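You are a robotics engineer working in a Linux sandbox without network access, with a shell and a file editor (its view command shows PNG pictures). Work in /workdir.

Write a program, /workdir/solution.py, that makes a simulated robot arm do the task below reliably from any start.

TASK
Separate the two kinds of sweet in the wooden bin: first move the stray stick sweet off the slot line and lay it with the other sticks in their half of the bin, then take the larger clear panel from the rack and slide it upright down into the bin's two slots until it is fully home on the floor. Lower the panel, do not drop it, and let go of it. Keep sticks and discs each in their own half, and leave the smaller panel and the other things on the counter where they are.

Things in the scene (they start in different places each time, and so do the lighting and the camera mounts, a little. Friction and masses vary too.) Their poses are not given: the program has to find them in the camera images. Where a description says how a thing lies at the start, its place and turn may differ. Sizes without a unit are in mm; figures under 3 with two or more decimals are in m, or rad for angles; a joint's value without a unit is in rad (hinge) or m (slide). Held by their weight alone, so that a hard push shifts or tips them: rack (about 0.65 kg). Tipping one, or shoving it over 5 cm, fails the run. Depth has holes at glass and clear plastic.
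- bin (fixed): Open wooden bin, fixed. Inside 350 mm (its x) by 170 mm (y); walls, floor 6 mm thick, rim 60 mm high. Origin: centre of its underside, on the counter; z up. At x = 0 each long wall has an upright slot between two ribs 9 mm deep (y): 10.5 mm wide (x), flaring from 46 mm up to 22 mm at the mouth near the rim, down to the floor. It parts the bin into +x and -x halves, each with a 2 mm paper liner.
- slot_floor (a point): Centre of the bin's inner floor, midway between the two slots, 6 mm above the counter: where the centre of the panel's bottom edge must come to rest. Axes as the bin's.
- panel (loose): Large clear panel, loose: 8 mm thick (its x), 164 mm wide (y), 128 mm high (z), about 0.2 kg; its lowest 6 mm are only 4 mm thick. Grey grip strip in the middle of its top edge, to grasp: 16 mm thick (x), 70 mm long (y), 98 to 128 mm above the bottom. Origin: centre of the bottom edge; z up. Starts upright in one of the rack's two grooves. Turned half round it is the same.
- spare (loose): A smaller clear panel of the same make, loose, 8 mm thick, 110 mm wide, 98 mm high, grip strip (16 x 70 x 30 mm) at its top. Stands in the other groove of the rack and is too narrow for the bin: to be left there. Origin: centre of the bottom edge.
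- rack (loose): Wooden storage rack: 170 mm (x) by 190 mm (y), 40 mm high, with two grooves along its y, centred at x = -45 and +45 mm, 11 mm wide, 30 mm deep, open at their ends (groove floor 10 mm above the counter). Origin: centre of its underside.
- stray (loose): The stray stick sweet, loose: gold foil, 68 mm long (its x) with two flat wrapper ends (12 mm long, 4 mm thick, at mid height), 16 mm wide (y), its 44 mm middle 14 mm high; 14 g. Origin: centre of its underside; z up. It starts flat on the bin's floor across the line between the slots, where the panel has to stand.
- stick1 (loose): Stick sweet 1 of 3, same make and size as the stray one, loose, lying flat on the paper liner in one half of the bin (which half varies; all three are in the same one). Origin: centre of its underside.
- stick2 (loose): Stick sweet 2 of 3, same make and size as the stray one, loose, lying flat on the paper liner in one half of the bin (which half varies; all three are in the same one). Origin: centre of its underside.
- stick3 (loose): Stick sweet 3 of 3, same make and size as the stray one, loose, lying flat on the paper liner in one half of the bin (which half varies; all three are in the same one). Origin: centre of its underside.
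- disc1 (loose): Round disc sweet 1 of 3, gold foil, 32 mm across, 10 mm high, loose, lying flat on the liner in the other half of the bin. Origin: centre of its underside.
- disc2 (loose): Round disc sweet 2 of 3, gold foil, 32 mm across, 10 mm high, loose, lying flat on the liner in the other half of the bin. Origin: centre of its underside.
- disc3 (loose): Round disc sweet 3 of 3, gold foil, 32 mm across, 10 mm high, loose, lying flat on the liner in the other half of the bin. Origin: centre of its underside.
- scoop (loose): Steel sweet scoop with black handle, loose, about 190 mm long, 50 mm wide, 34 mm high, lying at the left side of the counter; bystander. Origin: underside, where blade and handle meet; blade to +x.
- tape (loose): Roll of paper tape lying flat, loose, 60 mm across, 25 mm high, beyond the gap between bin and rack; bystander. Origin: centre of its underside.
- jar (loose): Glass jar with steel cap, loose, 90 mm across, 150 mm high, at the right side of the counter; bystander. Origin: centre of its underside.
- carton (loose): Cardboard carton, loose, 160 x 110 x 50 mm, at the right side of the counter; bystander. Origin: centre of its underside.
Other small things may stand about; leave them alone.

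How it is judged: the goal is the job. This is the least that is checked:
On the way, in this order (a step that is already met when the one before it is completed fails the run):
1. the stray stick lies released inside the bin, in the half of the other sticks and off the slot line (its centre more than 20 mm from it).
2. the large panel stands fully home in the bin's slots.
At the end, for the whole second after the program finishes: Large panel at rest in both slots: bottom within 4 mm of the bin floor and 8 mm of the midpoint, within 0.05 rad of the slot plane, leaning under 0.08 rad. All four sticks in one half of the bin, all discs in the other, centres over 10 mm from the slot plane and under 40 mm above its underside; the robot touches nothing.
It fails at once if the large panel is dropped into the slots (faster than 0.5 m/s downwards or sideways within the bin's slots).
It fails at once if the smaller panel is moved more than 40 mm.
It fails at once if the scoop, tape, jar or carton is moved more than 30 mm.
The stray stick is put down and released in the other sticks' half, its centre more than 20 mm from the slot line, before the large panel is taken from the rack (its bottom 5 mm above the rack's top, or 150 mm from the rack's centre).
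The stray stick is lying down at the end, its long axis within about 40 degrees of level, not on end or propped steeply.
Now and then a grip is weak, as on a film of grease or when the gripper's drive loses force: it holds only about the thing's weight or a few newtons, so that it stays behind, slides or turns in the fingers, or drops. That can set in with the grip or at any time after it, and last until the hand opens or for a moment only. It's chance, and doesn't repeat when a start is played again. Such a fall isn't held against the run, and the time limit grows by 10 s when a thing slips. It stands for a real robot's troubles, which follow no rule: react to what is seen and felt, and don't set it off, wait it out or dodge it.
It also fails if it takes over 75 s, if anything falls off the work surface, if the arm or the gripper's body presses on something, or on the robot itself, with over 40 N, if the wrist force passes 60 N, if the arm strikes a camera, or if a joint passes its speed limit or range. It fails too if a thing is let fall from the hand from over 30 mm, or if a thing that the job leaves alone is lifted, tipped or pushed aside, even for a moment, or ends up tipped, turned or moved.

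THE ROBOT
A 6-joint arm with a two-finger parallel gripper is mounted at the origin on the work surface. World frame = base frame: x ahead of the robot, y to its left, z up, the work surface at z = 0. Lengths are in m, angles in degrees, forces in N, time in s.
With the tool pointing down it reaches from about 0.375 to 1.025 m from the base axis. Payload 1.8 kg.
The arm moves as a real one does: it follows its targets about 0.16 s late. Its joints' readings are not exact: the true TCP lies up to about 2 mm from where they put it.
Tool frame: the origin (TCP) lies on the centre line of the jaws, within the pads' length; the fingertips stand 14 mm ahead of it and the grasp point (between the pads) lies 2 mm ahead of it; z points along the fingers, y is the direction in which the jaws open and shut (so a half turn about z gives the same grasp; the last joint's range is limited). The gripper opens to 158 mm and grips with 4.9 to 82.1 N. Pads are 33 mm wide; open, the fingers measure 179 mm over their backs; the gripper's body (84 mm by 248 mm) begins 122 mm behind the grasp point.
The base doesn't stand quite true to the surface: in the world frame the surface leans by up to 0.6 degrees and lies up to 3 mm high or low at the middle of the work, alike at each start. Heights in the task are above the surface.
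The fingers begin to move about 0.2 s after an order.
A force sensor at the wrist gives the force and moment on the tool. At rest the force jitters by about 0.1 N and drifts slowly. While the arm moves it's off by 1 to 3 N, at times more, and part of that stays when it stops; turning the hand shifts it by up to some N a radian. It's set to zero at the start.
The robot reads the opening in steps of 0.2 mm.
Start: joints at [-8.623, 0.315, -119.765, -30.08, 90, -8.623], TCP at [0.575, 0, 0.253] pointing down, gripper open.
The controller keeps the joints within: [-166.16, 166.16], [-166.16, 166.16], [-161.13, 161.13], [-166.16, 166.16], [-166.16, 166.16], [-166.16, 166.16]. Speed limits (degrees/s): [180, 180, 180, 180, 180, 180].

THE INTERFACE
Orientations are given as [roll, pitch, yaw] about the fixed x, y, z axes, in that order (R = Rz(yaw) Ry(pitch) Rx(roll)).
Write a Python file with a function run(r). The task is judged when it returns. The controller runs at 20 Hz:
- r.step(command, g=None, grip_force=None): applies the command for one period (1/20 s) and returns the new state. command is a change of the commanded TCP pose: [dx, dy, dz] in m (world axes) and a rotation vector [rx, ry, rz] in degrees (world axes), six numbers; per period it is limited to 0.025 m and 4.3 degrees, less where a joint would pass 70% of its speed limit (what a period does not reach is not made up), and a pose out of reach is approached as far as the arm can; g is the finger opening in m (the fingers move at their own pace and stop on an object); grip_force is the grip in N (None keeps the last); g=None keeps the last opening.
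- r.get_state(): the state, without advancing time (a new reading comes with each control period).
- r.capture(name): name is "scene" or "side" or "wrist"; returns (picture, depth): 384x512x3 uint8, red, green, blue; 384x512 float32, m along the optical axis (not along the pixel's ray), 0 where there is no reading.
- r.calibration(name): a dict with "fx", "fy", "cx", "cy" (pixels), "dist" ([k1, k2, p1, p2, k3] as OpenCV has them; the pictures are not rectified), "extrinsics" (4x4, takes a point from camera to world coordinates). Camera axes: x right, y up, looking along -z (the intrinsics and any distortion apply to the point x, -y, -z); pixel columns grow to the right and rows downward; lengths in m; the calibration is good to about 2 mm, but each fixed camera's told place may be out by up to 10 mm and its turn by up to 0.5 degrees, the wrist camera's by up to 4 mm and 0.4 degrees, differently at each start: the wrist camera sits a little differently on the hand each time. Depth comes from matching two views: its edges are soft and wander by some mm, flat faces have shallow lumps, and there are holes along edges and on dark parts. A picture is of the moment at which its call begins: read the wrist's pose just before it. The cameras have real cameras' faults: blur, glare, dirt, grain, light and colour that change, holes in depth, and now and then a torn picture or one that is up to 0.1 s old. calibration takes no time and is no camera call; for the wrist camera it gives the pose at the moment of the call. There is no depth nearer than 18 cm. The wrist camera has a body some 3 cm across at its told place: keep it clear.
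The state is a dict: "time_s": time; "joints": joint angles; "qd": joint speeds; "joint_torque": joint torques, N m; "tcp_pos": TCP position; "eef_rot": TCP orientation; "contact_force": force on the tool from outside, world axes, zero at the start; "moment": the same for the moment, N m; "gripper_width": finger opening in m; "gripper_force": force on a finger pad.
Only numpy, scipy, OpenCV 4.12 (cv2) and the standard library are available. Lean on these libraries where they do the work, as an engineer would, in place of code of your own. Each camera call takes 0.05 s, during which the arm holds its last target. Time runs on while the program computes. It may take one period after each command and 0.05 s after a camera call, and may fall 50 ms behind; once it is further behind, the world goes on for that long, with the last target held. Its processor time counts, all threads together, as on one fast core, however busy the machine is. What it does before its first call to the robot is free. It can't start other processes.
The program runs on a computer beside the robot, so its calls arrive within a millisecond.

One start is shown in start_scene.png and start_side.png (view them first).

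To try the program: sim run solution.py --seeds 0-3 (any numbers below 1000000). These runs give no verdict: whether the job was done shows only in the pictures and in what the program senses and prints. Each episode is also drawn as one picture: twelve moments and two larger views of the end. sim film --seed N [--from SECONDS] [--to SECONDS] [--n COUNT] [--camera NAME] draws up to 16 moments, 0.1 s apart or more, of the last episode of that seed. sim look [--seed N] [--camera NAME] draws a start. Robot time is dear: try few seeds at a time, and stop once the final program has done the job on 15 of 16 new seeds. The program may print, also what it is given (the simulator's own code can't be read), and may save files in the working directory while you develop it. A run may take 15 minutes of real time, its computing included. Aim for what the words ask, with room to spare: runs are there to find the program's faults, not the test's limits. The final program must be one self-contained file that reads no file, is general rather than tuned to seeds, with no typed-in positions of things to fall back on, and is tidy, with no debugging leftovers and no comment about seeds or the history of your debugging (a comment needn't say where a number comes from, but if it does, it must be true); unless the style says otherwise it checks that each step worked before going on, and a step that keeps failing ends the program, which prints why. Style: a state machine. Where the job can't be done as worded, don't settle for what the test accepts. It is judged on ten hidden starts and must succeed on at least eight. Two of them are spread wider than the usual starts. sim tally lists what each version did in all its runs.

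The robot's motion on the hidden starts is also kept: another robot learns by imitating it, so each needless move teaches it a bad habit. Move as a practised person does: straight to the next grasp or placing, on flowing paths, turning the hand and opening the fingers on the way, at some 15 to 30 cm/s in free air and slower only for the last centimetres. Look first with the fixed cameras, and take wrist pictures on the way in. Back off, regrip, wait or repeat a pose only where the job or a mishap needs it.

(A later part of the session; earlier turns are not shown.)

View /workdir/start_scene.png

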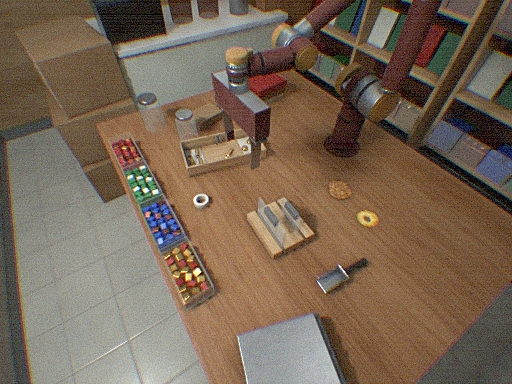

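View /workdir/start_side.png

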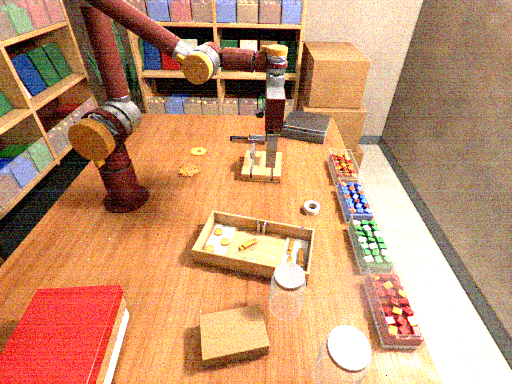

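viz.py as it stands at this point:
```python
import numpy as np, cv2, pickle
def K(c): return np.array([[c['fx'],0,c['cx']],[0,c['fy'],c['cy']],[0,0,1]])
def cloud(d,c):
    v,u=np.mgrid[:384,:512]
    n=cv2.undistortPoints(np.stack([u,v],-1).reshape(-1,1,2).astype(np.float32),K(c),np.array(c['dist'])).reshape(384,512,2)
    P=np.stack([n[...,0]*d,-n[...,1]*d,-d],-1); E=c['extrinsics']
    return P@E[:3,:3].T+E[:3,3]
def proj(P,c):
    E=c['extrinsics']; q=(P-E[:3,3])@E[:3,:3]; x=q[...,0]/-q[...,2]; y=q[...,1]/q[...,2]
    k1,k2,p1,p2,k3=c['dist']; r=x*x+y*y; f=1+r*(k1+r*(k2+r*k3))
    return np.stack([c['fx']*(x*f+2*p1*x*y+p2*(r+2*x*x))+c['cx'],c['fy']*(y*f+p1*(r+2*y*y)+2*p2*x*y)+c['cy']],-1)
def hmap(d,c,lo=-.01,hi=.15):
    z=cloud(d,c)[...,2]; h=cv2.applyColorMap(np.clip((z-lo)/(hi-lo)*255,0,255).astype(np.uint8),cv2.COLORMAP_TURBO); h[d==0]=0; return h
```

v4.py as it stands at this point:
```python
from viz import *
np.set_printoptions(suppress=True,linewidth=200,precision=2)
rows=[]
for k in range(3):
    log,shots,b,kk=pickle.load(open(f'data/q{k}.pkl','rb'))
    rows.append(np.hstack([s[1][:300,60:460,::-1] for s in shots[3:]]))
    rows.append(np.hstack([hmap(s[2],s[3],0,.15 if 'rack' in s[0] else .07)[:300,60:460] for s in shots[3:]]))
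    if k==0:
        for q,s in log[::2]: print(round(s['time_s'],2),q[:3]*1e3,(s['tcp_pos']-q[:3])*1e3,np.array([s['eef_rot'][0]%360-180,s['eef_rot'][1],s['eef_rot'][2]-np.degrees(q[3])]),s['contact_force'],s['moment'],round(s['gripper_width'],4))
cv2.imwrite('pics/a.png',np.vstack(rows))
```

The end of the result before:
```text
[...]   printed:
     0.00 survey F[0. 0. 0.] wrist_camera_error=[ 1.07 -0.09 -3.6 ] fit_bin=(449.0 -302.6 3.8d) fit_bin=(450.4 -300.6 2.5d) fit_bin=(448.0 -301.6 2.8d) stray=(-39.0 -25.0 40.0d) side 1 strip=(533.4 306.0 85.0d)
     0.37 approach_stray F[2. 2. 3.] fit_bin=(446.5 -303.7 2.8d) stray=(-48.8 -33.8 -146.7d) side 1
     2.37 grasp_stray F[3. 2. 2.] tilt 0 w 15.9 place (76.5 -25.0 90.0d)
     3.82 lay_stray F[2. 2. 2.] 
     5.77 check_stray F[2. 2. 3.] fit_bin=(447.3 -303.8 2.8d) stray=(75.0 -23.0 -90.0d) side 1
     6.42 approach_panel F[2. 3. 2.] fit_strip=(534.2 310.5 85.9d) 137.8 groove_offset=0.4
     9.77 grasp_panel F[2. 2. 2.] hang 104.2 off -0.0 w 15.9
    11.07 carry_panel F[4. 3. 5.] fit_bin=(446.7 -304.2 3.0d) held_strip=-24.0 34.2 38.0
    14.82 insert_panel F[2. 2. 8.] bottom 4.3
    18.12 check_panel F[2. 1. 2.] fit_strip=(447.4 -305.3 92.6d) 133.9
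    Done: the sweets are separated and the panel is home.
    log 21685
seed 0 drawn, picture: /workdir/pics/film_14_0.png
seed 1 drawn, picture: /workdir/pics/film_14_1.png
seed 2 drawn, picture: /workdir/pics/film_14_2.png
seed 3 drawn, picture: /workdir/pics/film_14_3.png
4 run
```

```bash
cd /workdir; cat > lg.py <<'E'
import pickle,sys,numpy as np
np.set_printoptions(suppress=True,linewidth=200,precision=2)
log,shots=pickle.load(open(f'data/r{sys.argv[1]}.pkl','rb'))
for n,s,t,p,c in log:
    if float(sys.argv[2])<=s['time_s']<=float(sys.argv[3]): print('%.2f'%s['time_s'],n,(t[:3]*1e3).round(1),((p-t[:3])*1e3).round(1),s['contact_force'].round(1),s['moment'],'w%.1f f%.1f'%(s['gripper_width']*1e3,s['gripper_force']))
E
cat > sh.py <<'E'
from viz import *; import sys
ims=[]
for tag in sys.argv[2:]:
    log,shots=pickle.load(open(f'data/r{tag}.pkl','rb'))
    for k in eval(sys.argv[1]):
        if k<len(shots):
            n,im,d,c,s=shots[k]; I=np.vstack([im[:300,:,::-1],hmap(d,c,0,.07 if s['tcp_pos'][2]<.2 and k<5 else .16)[:300]]).copy(); cv2.putText(I,'%s %.2f'%(tag,s['time_s']),(5,20),0,.6,(255,0,0),2); ims.append(I)
while len(ims)%3: ims.append(ims[0]*0)
cv2.imwrite('pics/a.png',np.vstack([np.hstack(ims[i:i+3]) for i in range(0,len(ims),3)]))
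E
python3 lg.py 73430 14.5 18; python3 lg.py 57431 13.4 15.2; python3 sh.py "[3,4,6]" 21685 73430
```

View /workdir/pics/a.png

View /workdir/pics/film_14_3.png

```text
14.53 insert_panel [ 493.1 -247.4  162.2] [0.1 0.  1.8] [-0.2  0.9 -1.8] [0.02 0.03 0.  ] w15.9 f30.0
14.58 insert_panel [ 493.1 -247.4  161.4] [0.1 0.  1.8] [-0.2  1.1 -1.7] [0.02 0.03 0.02] w15.9 f30.0
14.63 insert_panel [ 493.1 -247.4  160.7] [0.1 0.  1.8] [ 0.2  0.8 -1.6] [0.01 0.02 0.02] w15.9 f30.0
14.68 insert_panel [ 493.1 -247.4  159.2] [0.1 0.  2.5] [ 0.1  0.6 -1.6] [0.03 0.02 0.01] w15.9 f30.0
14.73 insert_panel [ 493.1 -247.4  156.9] [0.1 0.  4. ] [-0.3  0.7 -1.4] [ 0.02  0.04 -0.  ] w15.9 f30.0
14.78 insert_panel [ 493.1 -247.4  153.9] [ 0.3 -0.1  6. ] [ 0.4  0.3 -1.3] [ 0.02 -0.01  0.01] w15.9 f30.0
14.83 insert_panel [ 493.1 -247.4  150.9] [ 0.5 -0.2  7.5] [ 0.2  0.6 -0.9] [-0.    0.02 -0.02] w15.9 f30.0
14.88 insert_panel [ 493.1 -247.4  147.9] [ 0.6 -0.2  8.2] [0.6 0.3 0. ] [-0.02  0.   -0.02] w15.9 f30.0
14.93 insert_panel [ 493.1 -247.4  144.9] [ 0.3 -0.1  8.3] [-0.1  0.3 -1.6] [-0.01  0.03  0.  ] w15.9 f30.0
14.98 insert_panel [ 493.1 -247.4  141.9] [0.1 0.2 8.1] [ 0.1  0.2 -0.9] [ 0.    0.03 -0.03] w15.9 f30.0
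15.03 insert_panel [ 493.1 -247.4  138.9] [-0.   0.3  8. ] [ 0.3 -0.4 -1.6] [ 0.03  0.03 -0.02] w15.9 f30.0
15.08 insert_panel [ 493.1 -247.4  135.9] [-0.   0.3  8. ] [ 0.3  0.3 -1.1] [0.01 0.03 0.01] w15.9 f30.0
15.13 insert_panel [ 493.1 -247.4  132.9] [0.1 0.2 8.1] [-0.1  0.3 -1.6] [ 0.03  0.02 -0.01] w15.9 f30.0
15.18 insert_panel [ 493.1 -247.4  129.9] [0.  0.  8.1] [-0.   0.4 -2.4] [ 0.02  0.02 -0.01] w15.9 f30.0
15.23 insert_panel [ 493.1 -247.4  126.9] [-0.  -0.2  8.2] [-0.5  0.6 -2.1] [-0.02  0.02  0.  ] w15.9 f30.0
15.28 insert_panel [ 493.1 -247.4  124.1] [ 0.  -0.2  8. ] [-0.1  1.4 -1.9] [ 0.    0.02 -0.01] w15.9 f30.0
15.33 insert_panel [ 493.1 -247.4  121.8] [ 0.  -0.2  7.3] [ 0.2  0.3 -2. ] [0.01 0.02 0.  ] w15.9 f30.0
15.38 insert_panel [ 493.1 -247.4  120. ] [-0.1 -0.2  6.3] [ 0.8 -0.3 -1.3] [0.01 0.02 0.  ] w15.9 f30.0
15.43 insert_panel [ 493.1 -247.4  118.5] [-0.2 -0.1  5. ] [-0.5  0.1 -1.1] [0.01 0.03 0.01] w15.9 f30.0
15.48 insert_panel [ 493.1 -247.4  117.4] [-0.2  0.   3.9] [-0.   0.2 -1.6] [0.02 0.03 0.  ] w15.9 f30.0
15.53 insert_panel [ 493.1 -247.4  116.4] [-0.2 -0.   3.1] [-0.2  1.  -1.9] [ 0.    0.03 -0.01] w15.9 f30.0
15.58 insert_panel [ 493.1 -247.4  115.7] [-0.1 -0.1  2.4] [-0.3  0.3 -2.2] [-0.    0.04 -0.  ] w15.9 f30.0
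15.63 insert_panel [ 493.1 -247.4  115.1] [-0.  -0.1  2. ] [-0.3  0.5 -2. ] [0.   0.03 0.01] w15.9 f30.0
15.68 insert_panel [ 493.1 -247.4  114.6] [ 0.1 -0.2  1.6] [-0.1  0.8 -2.2] [ 0.01  0.03 -0.01] w15.9 f30.0
15.73 insert_panel [ 493.1 -247.4  114.1] [ 0.1 -0.2  1.4] [-0.   1.  -2.1] [0.01 0.02 0.01] w15.9 f30.0
15.78 insert_panel [ 493.1 -247.4  113.6] [ 0.1 -0.2  1.3] [ 0.   0.7 -2.1] [ 0.01  0.03 -0.  ] w15.9 f30.0
15.83 insert_panel [ 493.1 -247.4  113.1] [ 0.1 -0.2  1.3] [ 0.1  0.5 -1.7] [-0.    0.02  0.02] w15.9 f30.0
15.88 insert_panel [ 493.1 -247.4  112.6] [ 0.1 -0.2  1.2] [-0.2  0.6 -1.6] [0.01 0.03 0.01] w15.9 f30.0
15.93 insert_panel [ 493.1 -247.4  112.1] [ 0.1 -0.2  1.2] [-0.3  1.  -0.8] [0.07 0.1  0.  ] w15.9 f30.0
15.98 insert_panel [ 493.1 -247.4  111.6] [ 0.4 -0.4  1.6] [-0.3  0.6 -0.1] [-0.01  0.13 -0.01] w15.9 f30.0
16.03 insert_panel [ 493.1 -247.4  111.1] [ 0.8 -0.7  2. ] [-1.   1.4  2.5] [ 0.08  0.18 -0.01] w15.9 f30.0
13.42 insert_panel [553.5 172.6 116.1] [-0.2 -0.1  3.7] [ 0.8 -0.6 -2.2] [-0.07  0.01 -0.01] w15.9 f30.0
13.47 insert_panel [553.5 172.6 115.2] [-0.2 -0.   2.9] [-0.1 -0.7 -1.9] [-0.06  0.01 -0.  ] w15.9 f30.0
13.52 insert_panel [553.5 172.6 114.5] [-0.  -0.   2.3] [ 0.  -0.3 -2.1] [-0.06 -0.01 -0.01] w15.9 f30.0
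13.57 insert_panel [553.5 172.6 114. ] [0.1 0.  1.9] [ 0.  -0.7 -2.2] [-0.04  0.08 -0.01] w15.9 f30.0
13.62 insert_panel [553.5 172.6 113.5] [0.  0.1 1.5] [ 0.  -0.7 -2.6] [-0.03  0.07 -0.03] w15.9 f30.0
13.67 insert_panel [553.5 172.6 113. ] [0.1 0.1 1.3] [ 0.3 -1.1 -2.1] [-0.04  0.08 -0.02] w15.9 f30.0
13.72 insert_panel [553.5 172.6 112.5] [0.1 0.1 1.2] [-0.2 -0.8 -2.1] [-0.04  0.12 -0.03] w15.9 f30.0
13.77 insert_panel [553.5 172.6 112. ] [0.1 0.1 1.2] [-0.1 -1.  -1.4] [-0.02  0.13 -0.04] w15.9 f30.0
13.82 insert_panel [553.5 172.6 111.5] [0.1 0.1 1.1] [-0.1 -1.2 -1.9] [-0.03  0.15 -0.05] w15.9 f30.0
13.87 insert_panel [553.5 172.6 111. ] [0.1 0.1 1.1] [-0.3 -1.  -1.7] [-0.03  0.17 -0.05] w15.9 f30.0
13.92 insert_panel [553.5 172.6 110.5] [0.1 0.1 1.1] [-0.3 -1.1 -1.9] [-0.03  0.15 -0.05] w15.9 f30.0
13.97 insert_panel [553.5 172.6 110. ] [0.1 0.1 1.1] [-0.5 -0.9 -1.3] [-0.02  0.18 -0.04] w15.9 f30.0
14.02 insert_panel [553.5 172.6 109.5] [0.1 0.1 1.1] [-0.3 -0.8 -1.6] [-0.02  0.15 -0.03] w15.9 f30.0
14.07 insert_panel [553.5 172.6 109. ] [0.1 0.1 1.1] [-0.  -0.4 -1.5] [-0.02  0.16 -0.04] w15.9 f30.0
14.12 insert_panel [553.5 172.6 108.5] [0.1 0.1 1. ] [ 0.1 -0.9 -1.6] [-0.02  0.15 -0.04] w15.9 f30.0
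14.17 insert_panel [553.5 172.6 108. ] [0.1 0.1 1. ] [-0.1 -0.5 -1.6] [-0.02  0.15 -0.06] w15.9 f30.0
14.22 insert_panel [553.5 172.6 107.5] [0.1 0.1 1. ] [-0.3 -1.  -1.2] [-0.03  0.25 -0.04] w15.9 f30.0
14.27 insert_panel [553.5 172.6 107. ] [0.3 0.1 1.4] [-2.4 -2.   1.8] [-0.09  0.87 -0.12] w15.9 f30.0
14.32 insert_panel [553.5 172.6 106.5] [0.6 0.1 1.9] [-4.8 -2.4  6.8] [-0.32  1.69 -0.19] w15.9 f30.0
14.37 insert_panel [553.5 172.6 108.3] [ 0.9  0.  -0. ] [-7.9 -3.1 12.3] [-0.47  2.71 -0.23] w15.9 f30.1
14.42 insert_panel [553.5 172.6 108.3] [ 0.9  0.  -0. ] [-8.  -3.1 12.4] [-0.53  2.73 -0.22] w15.9 f30.1
14.47 insert_panel [553.5 172.6 108.3] [ 0.9  0.  -0. ] [-8.2 -3.3 12.8] [-0.53  2.83 -0.24] w15.9 f30.1
14.52 insert_panel [553.5 172.6 108.3] [ 0.9  0.  -0. ] [-8.3 -3.2 12.8] [-0.53  2.81 -0.24] w15.9 f30.1
14.57 insert_panel [553.5 172.6 108.3] [ 1.1  0.4 -0.5] [ 1.3 -0.3 -0.6] [ 0.07 -0.04 -0.03] w22.4 f0.0
14.62 check_panel [553.5 172.6 109.6] [ 0.5 -0.3 -2.1] [-0.7 -2.6 -0.7] [-0.19  0.13  0.01] w34.4 f0.0
14.67 check_panel [553.5 172.6 113.1] [ 1.   0.4 -5.2] [ 0.7 -0.7  0.2] [ 0.01 -0.04 -0.01] w48.3 f0.0
14.72 check_panel [553.5 172.6 118.6] [  1.2   0.2 -10.3] [ 0.9 -1.3  0.5] [-0.03 -0.06 -0.  ] w63.0 f0.0
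14.77 check_panel [553.5 172.6 125.5] [ -0.5  -0.4 -17.4] [ 1.3 -0.9 -0.2] [-0.08 -0.09 -0.01] w77.7 f0.0
14.82 check_panel [553.5 172.6 133.6] [ -3.3  -0.6 -23.9] [-0.8 -0.7 -1.3] [-0.07  0.06  0.  ] w85.7 f0.0
14.87 check_panel [553.5 172.6 142.4] [ -4.6  -0.4 -28.2] [-1.3 -1.4 -4. ] [0.01 0.1  0.01] w88.4 f0.0
14.92 check_panel [553.5 172.6 151.7] [ -3.5  -0.7 -29.8] [-0.1 -2.6 -2.1] [-0.09 -0.01 -0.01] w89.5 f0.0
14.97 check_panel [553.5 172.6 160.9] [ -2.2  -0.4 -30.2] [ 0.2 -1.1  0.7] [-0.08 -0.07  0.01] w89.9 f0.0
15.02 check_panel [553.5 172.6 169.7] [ -1.9  -0.  -30.2] [-0.5 -2.1 -1.8] [ 0.   -0.03  0.  ] w89.9 f0.0
15.07 check_panel [553.5 172.6 177.8] [ -1.8  -0.2 -29.5] [-0.  -0.5  0.9] [-0.07  0.01 -0.  ] w90.0 f0.0
15.12 check_panel [553.5 172.6 184.8] [ -1.6  -0.2 -27.5] [ 0.5 -0.7  0.5] [-0.07 -0.01 -0.  ] w90.0 f0.0
15.17 check_panel [553.5 172.6 190.2] [ -1.3   0.1 -24.2] [-0.7  0.7  0.4] [-0.02  0.03 -0.01] w90.0 f0.0
```

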